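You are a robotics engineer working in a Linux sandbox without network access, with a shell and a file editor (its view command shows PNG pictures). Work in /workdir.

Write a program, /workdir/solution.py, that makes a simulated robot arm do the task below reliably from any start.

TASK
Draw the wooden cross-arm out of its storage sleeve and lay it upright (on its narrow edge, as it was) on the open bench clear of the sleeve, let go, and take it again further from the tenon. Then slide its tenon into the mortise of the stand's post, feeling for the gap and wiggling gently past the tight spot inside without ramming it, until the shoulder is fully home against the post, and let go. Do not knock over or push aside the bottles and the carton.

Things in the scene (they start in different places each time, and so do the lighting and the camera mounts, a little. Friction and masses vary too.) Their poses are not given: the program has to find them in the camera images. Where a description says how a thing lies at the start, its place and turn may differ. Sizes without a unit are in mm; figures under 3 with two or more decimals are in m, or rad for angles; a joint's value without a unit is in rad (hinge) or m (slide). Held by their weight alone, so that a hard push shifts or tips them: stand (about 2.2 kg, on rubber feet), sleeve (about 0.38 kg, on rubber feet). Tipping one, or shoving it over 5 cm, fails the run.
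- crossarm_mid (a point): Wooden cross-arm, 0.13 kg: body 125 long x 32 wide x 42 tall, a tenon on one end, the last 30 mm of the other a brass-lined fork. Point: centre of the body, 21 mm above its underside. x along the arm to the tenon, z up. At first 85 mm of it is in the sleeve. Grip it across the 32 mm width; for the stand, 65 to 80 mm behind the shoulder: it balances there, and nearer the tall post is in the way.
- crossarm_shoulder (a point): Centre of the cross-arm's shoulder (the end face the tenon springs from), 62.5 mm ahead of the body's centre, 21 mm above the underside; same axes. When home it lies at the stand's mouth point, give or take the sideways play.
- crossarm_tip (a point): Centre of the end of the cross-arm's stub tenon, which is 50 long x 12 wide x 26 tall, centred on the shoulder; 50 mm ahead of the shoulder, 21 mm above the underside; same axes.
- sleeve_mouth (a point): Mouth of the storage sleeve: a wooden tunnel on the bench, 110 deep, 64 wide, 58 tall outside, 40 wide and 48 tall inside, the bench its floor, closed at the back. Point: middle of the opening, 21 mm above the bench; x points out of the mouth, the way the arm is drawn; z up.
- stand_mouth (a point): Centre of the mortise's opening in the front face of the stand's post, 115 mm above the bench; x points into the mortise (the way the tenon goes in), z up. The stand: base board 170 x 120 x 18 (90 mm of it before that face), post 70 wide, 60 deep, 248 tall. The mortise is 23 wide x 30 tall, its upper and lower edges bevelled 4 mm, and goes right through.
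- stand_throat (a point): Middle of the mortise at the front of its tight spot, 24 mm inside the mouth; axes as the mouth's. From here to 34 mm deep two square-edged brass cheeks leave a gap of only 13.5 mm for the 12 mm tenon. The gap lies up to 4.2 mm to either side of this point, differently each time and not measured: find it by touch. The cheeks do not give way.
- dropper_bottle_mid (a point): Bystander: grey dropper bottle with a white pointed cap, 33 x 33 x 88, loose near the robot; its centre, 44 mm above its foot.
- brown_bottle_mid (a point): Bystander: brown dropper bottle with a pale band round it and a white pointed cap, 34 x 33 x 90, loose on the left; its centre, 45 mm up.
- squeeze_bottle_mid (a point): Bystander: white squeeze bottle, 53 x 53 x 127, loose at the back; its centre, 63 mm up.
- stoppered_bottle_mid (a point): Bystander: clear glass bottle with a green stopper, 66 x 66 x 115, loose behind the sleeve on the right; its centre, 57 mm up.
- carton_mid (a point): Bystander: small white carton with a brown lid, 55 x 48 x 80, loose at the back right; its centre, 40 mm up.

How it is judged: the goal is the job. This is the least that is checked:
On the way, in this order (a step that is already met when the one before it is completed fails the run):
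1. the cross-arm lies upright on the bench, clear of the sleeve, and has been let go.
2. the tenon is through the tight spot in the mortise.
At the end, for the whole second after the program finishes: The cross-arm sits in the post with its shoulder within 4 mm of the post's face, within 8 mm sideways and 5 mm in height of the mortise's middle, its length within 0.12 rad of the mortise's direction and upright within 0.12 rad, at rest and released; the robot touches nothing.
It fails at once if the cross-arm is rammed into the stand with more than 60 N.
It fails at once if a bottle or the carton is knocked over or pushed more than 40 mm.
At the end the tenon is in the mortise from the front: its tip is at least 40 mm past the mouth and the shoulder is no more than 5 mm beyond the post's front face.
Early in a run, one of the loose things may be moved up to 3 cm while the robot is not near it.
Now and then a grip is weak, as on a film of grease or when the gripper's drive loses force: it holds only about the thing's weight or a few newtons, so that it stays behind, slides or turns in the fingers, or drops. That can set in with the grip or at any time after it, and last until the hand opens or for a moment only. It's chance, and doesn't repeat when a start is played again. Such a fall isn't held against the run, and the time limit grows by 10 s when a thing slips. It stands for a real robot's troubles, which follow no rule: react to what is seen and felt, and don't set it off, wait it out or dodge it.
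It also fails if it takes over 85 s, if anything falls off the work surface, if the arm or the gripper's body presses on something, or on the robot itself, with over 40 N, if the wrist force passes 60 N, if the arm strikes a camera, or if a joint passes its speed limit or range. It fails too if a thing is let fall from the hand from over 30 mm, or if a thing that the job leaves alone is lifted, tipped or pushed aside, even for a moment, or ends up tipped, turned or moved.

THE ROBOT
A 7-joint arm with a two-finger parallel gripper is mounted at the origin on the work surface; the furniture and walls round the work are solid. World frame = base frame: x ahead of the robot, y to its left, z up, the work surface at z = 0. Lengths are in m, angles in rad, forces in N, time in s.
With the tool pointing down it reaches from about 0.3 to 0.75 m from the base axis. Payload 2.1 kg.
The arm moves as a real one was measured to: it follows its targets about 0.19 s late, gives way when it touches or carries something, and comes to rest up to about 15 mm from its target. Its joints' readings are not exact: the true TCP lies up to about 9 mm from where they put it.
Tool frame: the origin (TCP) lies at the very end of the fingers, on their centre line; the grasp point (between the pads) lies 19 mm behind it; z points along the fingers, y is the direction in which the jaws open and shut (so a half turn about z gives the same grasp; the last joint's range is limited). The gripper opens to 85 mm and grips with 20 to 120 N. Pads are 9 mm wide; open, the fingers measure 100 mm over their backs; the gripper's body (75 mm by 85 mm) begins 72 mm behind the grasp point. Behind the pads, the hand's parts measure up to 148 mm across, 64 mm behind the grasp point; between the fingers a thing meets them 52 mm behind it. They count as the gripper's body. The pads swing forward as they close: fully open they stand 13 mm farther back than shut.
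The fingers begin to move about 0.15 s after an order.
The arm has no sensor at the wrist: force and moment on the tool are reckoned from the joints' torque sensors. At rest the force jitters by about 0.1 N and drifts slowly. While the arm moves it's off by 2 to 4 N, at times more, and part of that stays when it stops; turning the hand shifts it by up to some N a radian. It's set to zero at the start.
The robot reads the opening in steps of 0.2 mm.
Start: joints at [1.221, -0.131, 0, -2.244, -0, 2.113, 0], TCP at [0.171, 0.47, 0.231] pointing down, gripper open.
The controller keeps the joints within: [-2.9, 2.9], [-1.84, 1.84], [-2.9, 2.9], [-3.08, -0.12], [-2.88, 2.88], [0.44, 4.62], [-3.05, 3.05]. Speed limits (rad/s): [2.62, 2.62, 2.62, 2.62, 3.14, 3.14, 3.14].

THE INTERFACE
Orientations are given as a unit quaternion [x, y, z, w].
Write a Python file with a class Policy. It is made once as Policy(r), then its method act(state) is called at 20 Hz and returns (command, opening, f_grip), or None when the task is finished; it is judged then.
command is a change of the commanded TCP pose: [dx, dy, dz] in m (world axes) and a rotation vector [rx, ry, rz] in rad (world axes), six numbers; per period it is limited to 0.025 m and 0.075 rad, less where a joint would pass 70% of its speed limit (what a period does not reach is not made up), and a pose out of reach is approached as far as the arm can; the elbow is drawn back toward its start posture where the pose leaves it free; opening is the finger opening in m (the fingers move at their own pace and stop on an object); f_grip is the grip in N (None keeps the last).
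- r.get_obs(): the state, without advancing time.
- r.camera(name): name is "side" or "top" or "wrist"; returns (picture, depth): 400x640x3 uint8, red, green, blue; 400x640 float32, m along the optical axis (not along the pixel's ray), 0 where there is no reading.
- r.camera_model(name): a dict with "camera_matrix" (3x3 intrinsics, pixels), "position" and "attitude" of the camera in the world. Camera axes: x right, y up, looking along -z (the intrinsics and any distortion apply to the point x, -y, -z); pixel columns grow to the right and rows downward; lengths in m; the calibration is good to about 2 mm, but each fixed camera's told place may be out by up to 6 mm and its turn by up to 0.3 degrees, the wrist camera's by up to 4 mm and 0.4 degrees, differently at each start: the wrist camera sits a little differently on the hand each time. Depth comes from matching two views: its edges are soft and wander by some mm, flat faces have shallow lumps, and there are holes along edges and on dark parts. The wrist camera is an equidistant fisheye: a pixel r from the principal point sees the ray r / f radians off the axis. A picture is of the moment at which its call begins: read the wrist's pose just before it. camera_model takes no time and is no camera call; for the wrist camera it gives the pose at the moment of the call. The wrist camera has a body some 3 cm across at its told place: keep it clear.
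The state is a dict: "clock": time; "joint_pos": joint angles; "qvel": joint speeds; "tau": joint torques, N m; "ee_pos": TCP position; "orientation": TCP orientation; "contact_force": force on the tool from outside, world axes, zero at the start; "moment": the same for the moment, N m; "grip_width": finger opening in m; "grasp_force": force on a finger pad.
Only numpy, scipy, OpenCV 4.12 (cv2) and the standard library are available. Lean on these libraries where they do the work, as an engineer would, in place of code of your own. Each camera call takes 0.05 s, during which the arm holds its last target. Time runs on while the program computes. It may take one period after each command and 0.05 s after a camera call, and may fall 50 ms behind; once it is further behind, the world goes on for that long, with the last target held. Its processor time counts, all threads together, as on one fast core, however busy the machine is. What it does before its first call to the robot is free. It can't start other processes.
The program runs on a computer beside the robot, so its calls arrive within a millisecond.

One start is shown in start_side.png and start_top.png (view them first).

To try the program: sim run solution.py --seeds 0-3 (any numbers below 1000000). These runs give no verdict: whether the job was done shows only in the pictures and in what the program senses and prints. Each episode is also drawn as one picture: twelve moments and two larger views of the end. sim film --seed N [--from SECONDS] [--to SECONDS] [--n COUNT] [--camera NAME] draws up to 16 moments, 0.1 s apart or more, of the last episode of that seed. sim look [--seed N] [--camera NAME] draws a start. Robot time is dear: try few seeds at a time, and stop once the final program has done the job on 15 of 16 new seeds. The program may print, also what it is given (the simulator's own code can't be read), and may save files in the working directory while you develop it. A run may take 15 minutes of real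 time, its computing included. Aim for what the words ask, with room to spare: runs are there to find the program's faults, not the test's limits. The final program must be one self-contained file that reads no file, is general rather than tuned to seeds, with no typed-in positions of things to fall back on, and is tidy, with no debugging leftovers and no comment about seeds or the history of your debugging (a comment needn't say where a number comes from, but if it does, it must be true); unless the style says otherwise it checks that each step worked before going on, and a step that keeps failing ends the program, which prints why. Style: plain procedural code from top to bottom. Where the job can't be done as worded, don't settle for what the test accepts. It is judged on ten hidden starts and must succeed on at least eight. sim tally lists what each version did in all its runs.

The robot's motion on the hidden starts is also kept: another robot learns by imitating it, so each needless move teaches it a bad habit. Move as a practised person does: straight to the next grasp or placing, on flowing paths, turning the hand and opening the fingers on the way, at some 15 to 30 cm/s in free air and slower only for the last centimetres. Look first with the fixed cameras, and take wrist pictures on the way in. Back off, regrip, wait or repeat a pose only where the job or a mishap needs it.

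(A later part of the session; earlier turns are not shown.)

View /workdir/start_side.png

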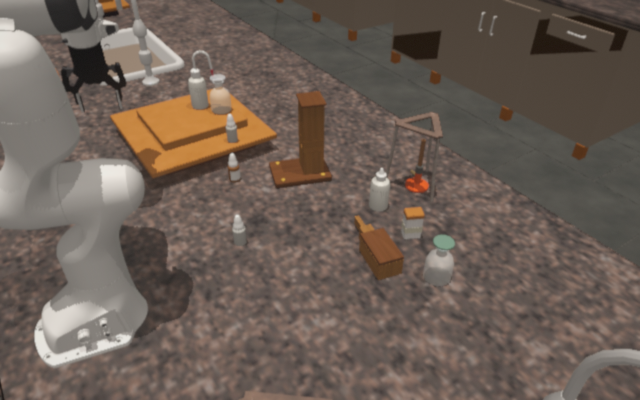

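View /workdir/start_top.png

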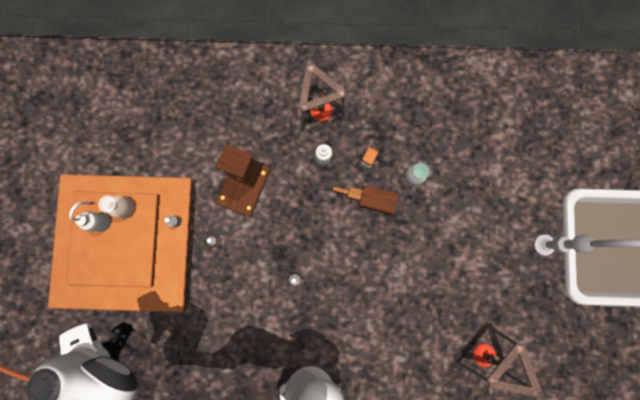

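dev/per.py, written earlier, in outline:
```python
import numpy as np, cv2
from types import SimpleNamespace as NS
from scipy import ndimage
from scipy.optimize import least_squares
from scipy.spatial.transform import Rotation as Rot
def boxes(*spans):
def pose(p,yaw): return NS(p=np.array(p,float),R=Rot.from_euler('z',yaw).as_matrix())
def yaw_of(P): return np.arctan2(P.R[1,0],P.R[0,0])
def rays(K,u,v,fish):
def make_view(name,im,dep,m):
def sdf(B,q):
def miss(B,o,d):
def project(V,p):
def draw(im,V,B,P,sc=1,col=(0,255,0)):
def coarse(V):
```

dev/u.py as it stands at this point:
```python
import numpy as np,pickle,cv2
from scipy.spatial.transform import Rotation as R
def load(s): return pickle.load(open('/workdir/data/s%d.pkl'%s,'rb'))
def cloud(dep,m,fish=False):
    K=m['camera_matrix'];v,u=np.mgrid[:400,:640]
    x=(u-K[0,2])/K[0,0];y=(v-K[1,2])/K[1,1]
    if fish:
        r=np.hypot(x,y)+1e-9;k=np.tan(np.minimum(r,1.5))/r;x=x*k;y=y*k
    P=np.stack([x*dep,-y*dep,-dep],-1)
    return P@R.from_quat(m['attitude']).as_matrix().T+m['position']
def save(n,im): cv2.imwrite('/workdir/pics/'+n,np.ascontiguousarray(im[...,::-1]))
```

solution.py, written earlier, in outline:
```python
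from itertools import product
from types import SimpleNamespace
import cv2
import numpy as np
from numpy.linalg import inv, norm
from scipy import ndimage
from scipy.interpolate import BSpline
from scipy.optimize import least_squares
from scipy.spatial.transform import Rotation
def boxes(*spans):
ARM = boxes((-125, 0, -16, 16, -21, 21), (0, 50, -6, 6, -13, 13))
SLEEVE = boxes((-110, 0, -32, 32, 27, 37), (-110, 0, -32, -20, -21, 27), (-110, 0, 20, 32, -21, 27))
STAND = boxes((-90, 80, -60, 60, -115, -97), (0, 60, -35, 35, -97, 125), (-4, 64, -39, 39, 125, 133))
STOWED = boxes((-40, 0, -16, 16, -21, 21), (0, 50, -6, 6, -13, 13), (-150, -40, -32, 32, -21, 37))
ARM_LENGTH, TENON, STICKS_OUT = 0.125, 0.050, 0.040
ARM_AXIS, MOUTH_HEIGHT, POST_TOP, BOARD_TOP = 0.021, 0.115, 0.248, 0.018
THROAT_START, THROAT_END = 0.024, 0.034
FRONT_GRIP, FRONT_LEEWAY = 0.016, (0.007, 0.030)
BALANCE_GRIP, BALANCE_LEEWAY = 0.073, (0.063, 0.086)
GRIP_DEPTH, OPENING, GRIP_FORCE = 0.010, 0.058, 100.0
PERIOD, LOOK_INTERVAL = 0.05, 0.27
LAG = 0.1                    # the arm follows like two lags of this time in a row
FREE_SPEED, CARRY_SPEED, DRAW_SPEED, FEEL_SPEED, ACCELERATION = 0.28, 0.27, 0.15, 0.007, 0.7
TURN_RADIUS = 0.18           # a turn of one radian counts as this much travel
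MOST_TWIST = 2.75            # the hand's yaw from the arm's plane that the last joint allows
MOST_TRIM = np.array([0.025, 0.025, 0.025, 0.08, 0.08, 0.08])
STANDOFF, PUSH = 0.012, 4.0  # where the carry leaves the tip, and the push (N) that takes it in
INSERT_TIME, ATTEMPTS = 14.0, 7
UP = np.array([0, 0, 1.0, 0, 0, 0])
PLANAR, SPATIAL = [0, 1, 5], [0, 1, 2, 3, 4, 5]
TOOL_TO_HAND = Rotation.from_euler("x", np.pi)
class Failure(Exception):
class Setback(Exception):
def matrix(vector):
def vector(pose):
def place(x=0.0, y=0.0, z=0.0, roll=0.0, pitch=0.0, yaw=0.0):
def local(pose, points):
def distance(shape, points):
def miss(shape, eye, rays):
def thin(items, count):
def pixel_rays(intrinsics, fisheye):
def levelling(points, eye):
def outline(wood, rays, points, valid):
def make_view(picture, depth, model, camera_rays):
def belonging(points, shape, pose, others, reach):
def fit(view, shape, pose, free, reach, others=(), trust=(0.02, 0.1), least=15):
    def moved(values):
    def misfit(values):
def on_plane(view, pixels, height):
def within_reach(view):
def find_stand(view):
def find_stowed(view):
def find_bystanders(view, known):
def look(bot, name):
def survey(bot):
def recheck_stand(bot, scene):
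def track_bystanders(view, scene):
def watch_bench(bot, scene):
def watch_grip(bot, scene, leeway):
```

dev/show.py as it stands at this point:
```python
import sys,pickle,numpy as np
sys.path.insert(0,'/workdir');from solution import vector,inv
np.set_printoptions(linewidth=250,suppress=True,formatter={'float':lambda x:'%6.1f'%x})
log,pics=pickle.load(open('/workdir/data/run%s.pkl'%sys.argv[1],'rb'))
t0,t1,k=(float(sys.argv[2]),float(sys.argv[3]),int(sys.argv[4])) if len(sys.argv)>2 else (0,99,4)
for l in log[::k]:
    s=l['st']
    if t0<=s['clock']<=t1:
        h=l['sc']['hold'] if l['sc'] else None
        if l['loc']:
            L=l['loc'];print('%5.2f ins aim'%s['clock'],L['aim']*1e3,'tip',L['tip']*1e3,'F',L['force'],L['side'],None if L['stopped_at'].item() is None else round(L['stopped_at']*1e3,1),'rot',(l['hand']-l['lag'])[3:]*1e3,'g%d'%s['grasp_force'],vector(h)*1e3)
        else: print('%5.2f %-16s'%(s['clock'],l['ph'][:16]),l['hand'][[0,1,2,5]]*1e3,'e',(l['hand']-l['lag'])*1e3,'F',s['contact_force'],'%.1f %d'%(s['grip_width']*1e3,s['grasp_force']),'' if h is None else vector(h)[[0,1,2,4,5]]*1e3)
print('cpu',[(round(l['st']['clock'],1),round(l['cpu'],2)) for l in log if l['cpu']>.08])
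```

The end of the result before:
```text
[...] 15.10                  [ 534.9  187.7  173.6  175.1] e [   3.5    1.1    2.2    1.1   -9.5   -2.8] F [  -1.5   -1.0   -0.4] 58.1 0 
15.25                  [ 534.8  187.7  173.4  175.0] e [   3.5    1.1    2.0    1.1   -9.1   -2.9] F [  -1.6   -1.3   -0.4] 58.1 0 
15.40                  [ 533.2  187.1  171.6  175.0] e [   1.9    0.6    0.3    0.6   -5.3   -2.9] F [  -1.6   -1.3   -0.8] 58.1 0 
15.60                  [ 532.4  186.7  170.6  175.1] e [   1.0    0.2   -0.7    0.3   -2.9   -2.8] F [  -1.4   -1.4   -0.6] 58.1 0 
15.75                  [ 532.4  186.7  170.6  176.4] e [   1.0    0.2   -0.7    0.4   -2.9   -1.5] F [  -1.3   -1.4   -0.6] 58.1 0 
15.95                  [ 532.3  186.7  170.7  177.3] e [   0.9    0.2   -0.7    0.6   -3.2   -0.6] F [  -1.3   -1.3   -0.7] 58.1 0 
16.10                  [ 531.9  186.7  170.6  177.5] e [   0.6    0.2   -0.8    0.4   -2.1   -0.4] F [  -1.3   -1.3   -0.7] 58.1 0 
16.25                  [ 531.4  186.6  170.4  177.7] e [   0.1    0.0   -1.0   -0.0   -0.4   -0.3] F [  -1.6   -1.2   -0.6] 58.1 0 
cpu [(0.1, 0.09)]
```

```bash
cd /workdir/dev; cat > id.py <<'E'
import sys,pickle,numpy as np
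sys.path.insert(0,'/workdir');from solution import *
from scipy.signal import lsim,lfilter,cont2discrete
np.set_printoptions(precision=3,suppress=True,linewidth=200)
def data(n):
    if n=='sv':
        log,_,_=pickle.load(open('../data/sv.pkl','rb'));t=np.array([l[0]['clock'] for l in log]);ti=np.r_[t[1:]-.05,t[-1]]
        v=lambda p,q:np.r_[p,(Rotation.from_quat(q)*TOOL_TO_HAND).as_euler('xyz')]
        return t,ti,np.array([v(l[1],l[2]) for l in log]),np.array([v(l[0]['ee_pos'],l[0]['orientation']) for l in log])
    log,_=pickle.load(open('../data/run%d.pkl'%n,'rb'));log=log[:-1];t=np.array([l['st']['clock'] for l in log])
    u=np.array([l['target']+l['trim']+.7*(l['lag']-l['hand']) for l in log]);y=np.array([np.r_[l['st']['ee_pos'],(Rotation.from_quat(l['st']['orientation'])*TOOL_TO_HAND).as_euler('xyz')] for l in log])
    return t,t,u,y
for n,ta,tb in(('sv',0,17),(9,0,10.8),(0,0,10.8)):
    t,ti,u,y=data(n);k=(t>=ta)&(t<tb);tt=np.arange(0,t[-1]+.1,.005)
    for ax in(0,1,2,5):
        def res(p):
            w,z,T,c=p;U=u[np.clip(np.searchsorted(ti,tt+1e-6)-1,0,None),ax]-u[0,ax]
            b,a,_=cont2discrete(([w*w],[1,2*z*w,w*w]),.005);o=lfilter(b[0],a,U)+u[0,ax]
            return (np.interp(t-T,tt,o)+c-y[:,ax])[k]
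        r=least_squares(res,[8,.7,.03,0],bounds=([2,.1,0,-1],[40,3,.2,1]));print(n,ax,r.x,'lag',round(2*r.x[1]/r.x[0]+r.x[2],3),'rms',r.fun.std().round(4))
E
python3 id.py; python3 show.py 14 3 99 2
```

```text
sv 0 [28.293  3.     0.    -0.002] lag 0.212 rms 0.0045
sv 1 [10.146  0.651  0.094  0.003] lag 0.222 rms 0.0022
sv 2 [11.911  0.75   0.136 -0.004] lag 0.262 rms 0.0027
sv 5 [38.406  2.999  0.085 -0.007] lag 0.241 rms 0.0077
9 0 [14.159  0.953  0.139  0.002] lag 0.274 rms 0.0055
9 1 [11.348  0.689  0.108  0.002] lag 0.229 rms 0.0046
9 2 [ 9.954  0.708  0.129 -0.003] lag 0.271 rms 0.0024
9 5 [38.1    3.     0.09  -0.008] lag 0.247 rms 0.0066
0 0 [12.373  1.121  0.069 -0.   ] lag 0.25 rms 0.0046
0 1 [10.59   0.639  0.111  0.   ] lag 0.232 rms 0.0036
0 2 [ 9.061  0.675  0.12  -0.003] lag 0.269 rms 0.0026
0 5 [35.125  2.87   0.107 -0.008] lag 0.271 rms 0.0067
 3.12 take/follow      [ 578.6 -144.6   82.7 1450.5] e [   4.6   -8.1    2.1    0.6    3.6    1.6] F [   1.6   -1.2   -1.3] 58.1 0 
 3.22 take/follow      [ 578.6 -141.0   50.5 1454.6] e [   2.6   -1.2  -10.4   12.5    8.9    4.1] F [   0.8    0.3   -0.1] 58.1 0 
 3.37 take/follow      [ 578.4 -132.9   14.5 1462.4] e [   1.3    8.5  -23.7   20.4   18.0   10.3] F [   0.1    1.6   -2.0] 58.1 0 
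 3.47 take/follow      [ 579.2 -134.0    9.1 1460.8] e [   1.9    7.6  -19.0   15.8   17.3    7.5] F [   0.1    2.3   -1.1] 58.1 0 
 3.57 take/follow      [ 580.9 -141.1   13.6 1455.3] e [   3.3    0.5   -7.0    5.3   11.4    0.5] F [  -0.3    1.3   -0.5] 58.1 0 
 3.72 take/follow      [ 583.4 -151.5   23.7 1448.1] e [   5.7  -10.1    9.4  -13.7   -4.3   -8.4] F [  -0.6   -0.7   -1.4] 58.1 0 
 3.82 take/follow      [ 582.6 -150.6   24.0 1447.7] e [   4.7   -9.4   11.5  -14.2  -13.3  -10.0] F [  -0.1   -1.5    0.2] 58.1 0 
 3.97 take/follow      [ 576.6 -134.2   14.3 1468.1] e [  -1.3    6.8    2.9    1.6  -22.1    8.8] F [  -0.1    1.6   -0.4] 58.1 0 
 4.07 take/follow      [ 574.9 -127.1    8.4 1477.0] e [  -3.0   13.8   -2.8    6.0  -17.5   17.5] F [  -0.6    2.2   -1.1] 58.1 0 
 4.17 take/follow      [ 575.7 -129.8    6.8 1472.2] e [  -2.2   11.0   -4.3    2.5   -6.4   12.9] F [   0.2    1.9   -0.8] 58.1 0 
 4.32 take             [ 577.2 -143.0    9.4 1459.0] e [  -0.6   -2.2   -1.6   -4.3    4.6    0.1] F [   0.4    0.8    0.4] 58.1 0 
 4.42 take             [ 578.4 -150.7   11.3 1452.5] e [   0.5  -10.0    0.2   -8.5    7.4   -6.2] F [   0.2   -0.4   -0.1] 52.0 0 
 4.52 take             [ 579.1 -150.4   11.1 1453.9] e [   1.2   -9.7    0.1   -8.9    5.0   -4.8] F [   0.4   -0.4    0.6] 37.1 0 
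 4.67 draw_out/follow  [ 581.9 -140.1   11.5 1462.0] e [   4.0    0.6    0.5   -8.6    0.7    3.4] F [   0.1    0.4    0.1] 29.0 99 [  23.4    2.2    9.8   11.0    7.9]
 4.77 draw_out/follow  [ 583.0 -134.6   11.4 1464.9] e [   4.3    3.7    0.2   -5.9    2.5    7.0] F [   0.3    0.2    1.3] 29.0 99 [  23.4    2.2    9.8   11.0    7.9]
 4.87 draw_out/follow  [ 583.5 -131.9   11.5 1459.4] e [   2.7   -0.2   -0.6   -2.4    5.9    7.8] F [   0.2   -0.4    0.9] 29.0 99 [  23.4    2.2    9.8   11.0    7.9]
 5.02 draw_out/follow  [ 585.7 -124.0   12.3 1430.4] e [  -0.4   -5.8   -1.7   -0.3   11.7    7.1] F [  -0.3   -0.8    1.2] 29.0 99 [  23.4    2.0    9.9    6.8    2.9]
 5.12 draw_out/follow  [ 588.8 -114.0   13.8 1398.5] e [  -2.9   -5.6   -2.2   -2.2   17.1   14.2] F [  -0.5   -0.4    0.5] 29.0 99 [  23.4    2.0    9.9    6.8    2.9]
 5.27 draw_out/follow  [ 599.7  -92.0   18.3 1312.1] e [  -1.5    4.4   -1.2   -9.6    8.2    5.6] F [   0.2    1.0   -1.1] 29.0 99 [  23.5    2.0    9.9    0.5   -0.2]
 5.37 draw_out/follow  [ 606.6  -81.5   22.3 1256.3] e [  -1.2    8.6    0.3   -7.9    1.3    7.5] F [   0.6    0.5   -3.8] 29.0 99 [  23.5    2.0    9.9    0.5   -0.2]
 5.47 draw_out/follow  [ 612.2  -78.2   26.4 1189.8] e [  -2.6    5.4    1.6   -2.5   -1.4    3.7] F [   0.4    0.0   -2.4] 29.0 99 [  23.5    2.0    9.9    0.5   -0.2]
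 5.62 draw_out/follow  [ 620.7  -79.9   31.8 1100.1] e [  -2.0   -7.5    3.4   -0.6   -5.5   -9.3] F [  -0.0   -0.9   -5.2] 29.0 99 [  23.5    2.1   10.1   -4.6    1.9]
 5.72 draw_out/follow  [ 623.4  -75.4   32.4 1056.0] e [  -2.3  -10.5    2.4    6.7   -5.8    1.7] F [   0.7   -2.1   -3.2] 29.0 99 [  23.5    2.1   10.1   -4.6    1.9]
 5.87 draw_out/follow  [ 626.8  -53.8   32.1  961.4] e [  -1.0    2.9    0.5   25.1   -7.4   -2.6] F [   0.2   -0.1   -2.5] 29.0 99 [  23.7    2.0   10.1   -7.0    0.5]
 5.97 draw_out/follow  [ 631.3  -39.5   32.5  904.2] e [   3.1   13.7    0.3   23.4  -10.4    2.9] F [   1.3    1.2   -1.4] 29.0 99 [  23.7    2.0   10.1   -7.0    0.5]
 6.07 draw_out/follow  [ 634.2  -35.3   31.7  836.1] e [   6.1   15.3   -0.4   13.2  -12.5    3.6] F [   0.8    1.3   -0.7] 29.0 99 [  23.7    2.0   10.1   -7.0    0.5]
 6.22 draw_out/follow  [ 628.4  -48.2   27.0  730.1] e [   1.0   -0.3   -2.6    5.0   -1.5   -9.2] F [   0.0    1.1   -1.8] 29.0 99 [  23.8    2.0   10.2   -5.4    1.6]
 6.32 draw_out/follow  [ 624.4  -56.9   25.2  678.1] e [  -2.3  -10.4   -0.3   -2.4   -6.4  -12.0] F [  -0.5   -0.7   -0.7] 29.0 99 [  23.8    2.0   10.2   -5.4    1.6]
 6.47 draw_out/follow  [ 620.3  -50.7   21.6  637.4] e [  -5.7   -5.4    3.0   -4.8   -5.3  -10.0] F [  -1.5   -0.3   -1.9] 29.0 99 [  23.6    2.0   10.3  -10.6   -0.0]
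 6.57 draw_out/follow  [ 621.8  -37.6   18.0  633.0] e [  -3.9    7.3    2.8   -1.3   -4.8   -1.8] F [  -0.5    1.2   -2.0] 29.0 99 [  23.6    2.0   10.3  -10.6   -0.0]
 6.67 draw_out/follow  [ 625.4  -30.3   13.6  633.7] e [  -0.2   14.3    0.6   -1.2   -3.2    4.8] F [  -0.0    3.6   -1.3] 29.0 99 [  23.6    2.0   10.3  -10.6   -0.0]
cpu [(0.1, 0.1)]
```

```bash
cd /workdir/dev; cat > v.py <<'E'
import sys,pickle,numpy as np
sys.path.insert(0,'/workdir');from solution import *
import per
from u import save
np.set_printoptions(linewidth=250,suppress=True,precision=1)
RAY={}
def mk(p):
    name,o,m,(a,b)=p;im=cv2.imdecode(a,-1);dep=cv2.imdecode(b,-1).astype('f4')/2e4
    if name not in RAY:RAY[name]=pixel_rays(m['camera_matrix'],name=='wrist')
    V=make_view(im,dep,m,RAY[name]);V.K=m['camera_matrix'];V.fish=name=='wrist';V.R=V.level[:3,:3]@Rotation.from_quat(m['attitude']).as_matrix();V.im=im;V.t=o['clock']
    H=np.eye(4);H[:3,:3]=(Rotation.from_quat(o['orientation'])*TOOL_TO_HAND).as_matrix();H[:3,3]=o['ee_pos'];V.hand=V.level@H
    return V
def dr(o,V,B,T,sc,col=(0,255,0)): per.draw(o,V,B,SimpleNamespace(p=T[:3,3],R=T[:3,:3]),sc,col)
f=lambda T: None if T is None else vector(T)*1e3
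def run(n): return pickle.load(open('/workdir/data/run%s.pkl'%n,'rb'))
def scene_at(log,t): return SimpleNamespace(**next((l for l in log if l['st']['clock']>t and l['sc']),log[-1])['sc'])
if __name__=='__main__':
    log,pics=run(sys.argv[1]);t0,t1=float(sys.argv[2]),float(sys.argv[3]);ims=[]
    sel=[p for p in pics if p[0]=='wrist' and t0<=p[1]['clock']<=t1];sel=sel[::max(1,(len(sel)+11)//12)]
    for p in sel:
        V=mk(p);sc=scene_at(log,V.t);o=V.im.copy();dr(o,V,ARM,sc.arm,1);dr(o,V,STAND,sc.stand,1,(255,0,255));dr(o,V,SLEEVE,sc.sleeve,1,(0,255,255))
        for x,y,r,h in sc.bystanders:
            an=np.linspace(0,6.3,16);P=np.c_[x+r*np.cos(an),y+r*np.sin(an),an*0+h*.7]
            if y<.39:cv2.polylines(o,[per.project(V,P).astype('i4')],True,(0,0,255))
        cv2.putText(o,'%.2f'%V.t,(5,20),0,.7,(255,255,0),2);ims.append(o)
    while len(ims)%3:ims.append(ims[0]*0)
    save('o.png',np.vstack([np.hstack(ims[i:i+3]) for i in range(0,len(ims),3)]))
E
cat > a5.py <<'E'
from v import *
ims=[]
for n in (9,0):
  log,pics=run(n)
  for p in pics[-7:]:
    V=mk(p);sc=scene_at(log,V.t);st=fit(V,STAND,sc.stand,PLANAR,.01,[(ARM,sc.arm)],trust=(.01,.004));a=fit(V,ARM,sc.arm,SPATIAL,.01,[(STAND,sc.stand)])
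    print(n,V.t,f(inv(sc.stand)@st) if st is not None else None,f(inv(sc.stand)@a),len(belonging(V.edge_points,ARM,a,[(STAND,sc.stand)],.01)))
    if p is pics[-6] or p is pics[-5] or p is pics[-1]:
        o=cv2.resize(V.im,None,fx=4,fy=4,interpolation=cv2.INTER_CUBIC);dr(o,V,ARM,a,4)
        for q in per.project(V,V.eye+V.edge_rays*.2):cv2.circle(o,tuple(((q+.5)*4).astype(int).tolist()),1,(255,0,0),-1)
        ims.append(o[440:1340,1050:1700])
save('o.png',np.vstack([np.hstack(ims[:3]),np.hstack(ims[3:])]))
E
python3 a5.py
```

View /workdir/pics/o.png

```text
9 12.9 [-0.4 -0.4  0.   0.   0.  -0.2] [-14.1  -5.    1.9   4.1  -1.4   5. ] 145
9 13.2 [-0.2 -0.3  0.   0.   0.  -0. ] [-4.  -5.3  2.1  3.  -2.4 -0.9] 124
9 13.7 [-0.9 -1.   0.   0.   0.  -6.9] [  -4.1   -5.6   -2.3   11.7 -112.9    4.6] 121
9 15.0 [-1.  -2.7  0.   0.   0.  -5.1] [  -5.2   -6.5   -2.7   20.3 -103.9   -3.8] 74
9 15.45 [-1.  -2.8  0.   0.   0.  -6.8] [  -5.5   -6.5   -2.8   23.5 -103.7   -4.9] 77
9 15.9 [-0.8 -2.7  0.   0.   0.  -1.7] [  -5.4   -5.7   -2.9   23.  -102.4    3.5] 74
9 16.35 [-1.  -2.7  0.   0.   0.  -6.6] [  -5.5   -6.8   -2.6   22.2 -107.7   -6.2] 77
0 15.05 [-0.7 -0.7  0.   0.   0.   3.6] [-8.8  4.4 -1.5 -4.9  1.5 -8.9] 145
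0 15.35 [-0.6 -0.6  0.   0.   0.   6. ] [-2.   3.3 -1.1 -6.3 -3.4 -4.5] 127
0 15.7 [-0.8 -0.7  0.   0.   0.   7.6] [  -4.3    2.    -1.7   25.1 -105.7  -11.6] 144
0 17.0 [ 0.2 -3.   0.   0.   0.   3.1] [ -5.    0.7  -2.8  36.5 -98.3 -18.1] 80
0 17.45 [ 0.  -3.   0.   0.   0.   2.5] [ -4.9   2.4  -2.7  20.4 -98.9  -1.1] 85
0 17.9 [-0.1 -3.1  0.   0.   0.   2.5] [  -4.9    0.4   -2.5   15.6 -100.7  -17.9] 82
0 18.35 [-0.1 -3.1  0.   0.   0.   3.8] [ -4.7   3.2  -2.8  -0.9 -96.6   6.2] 79
```

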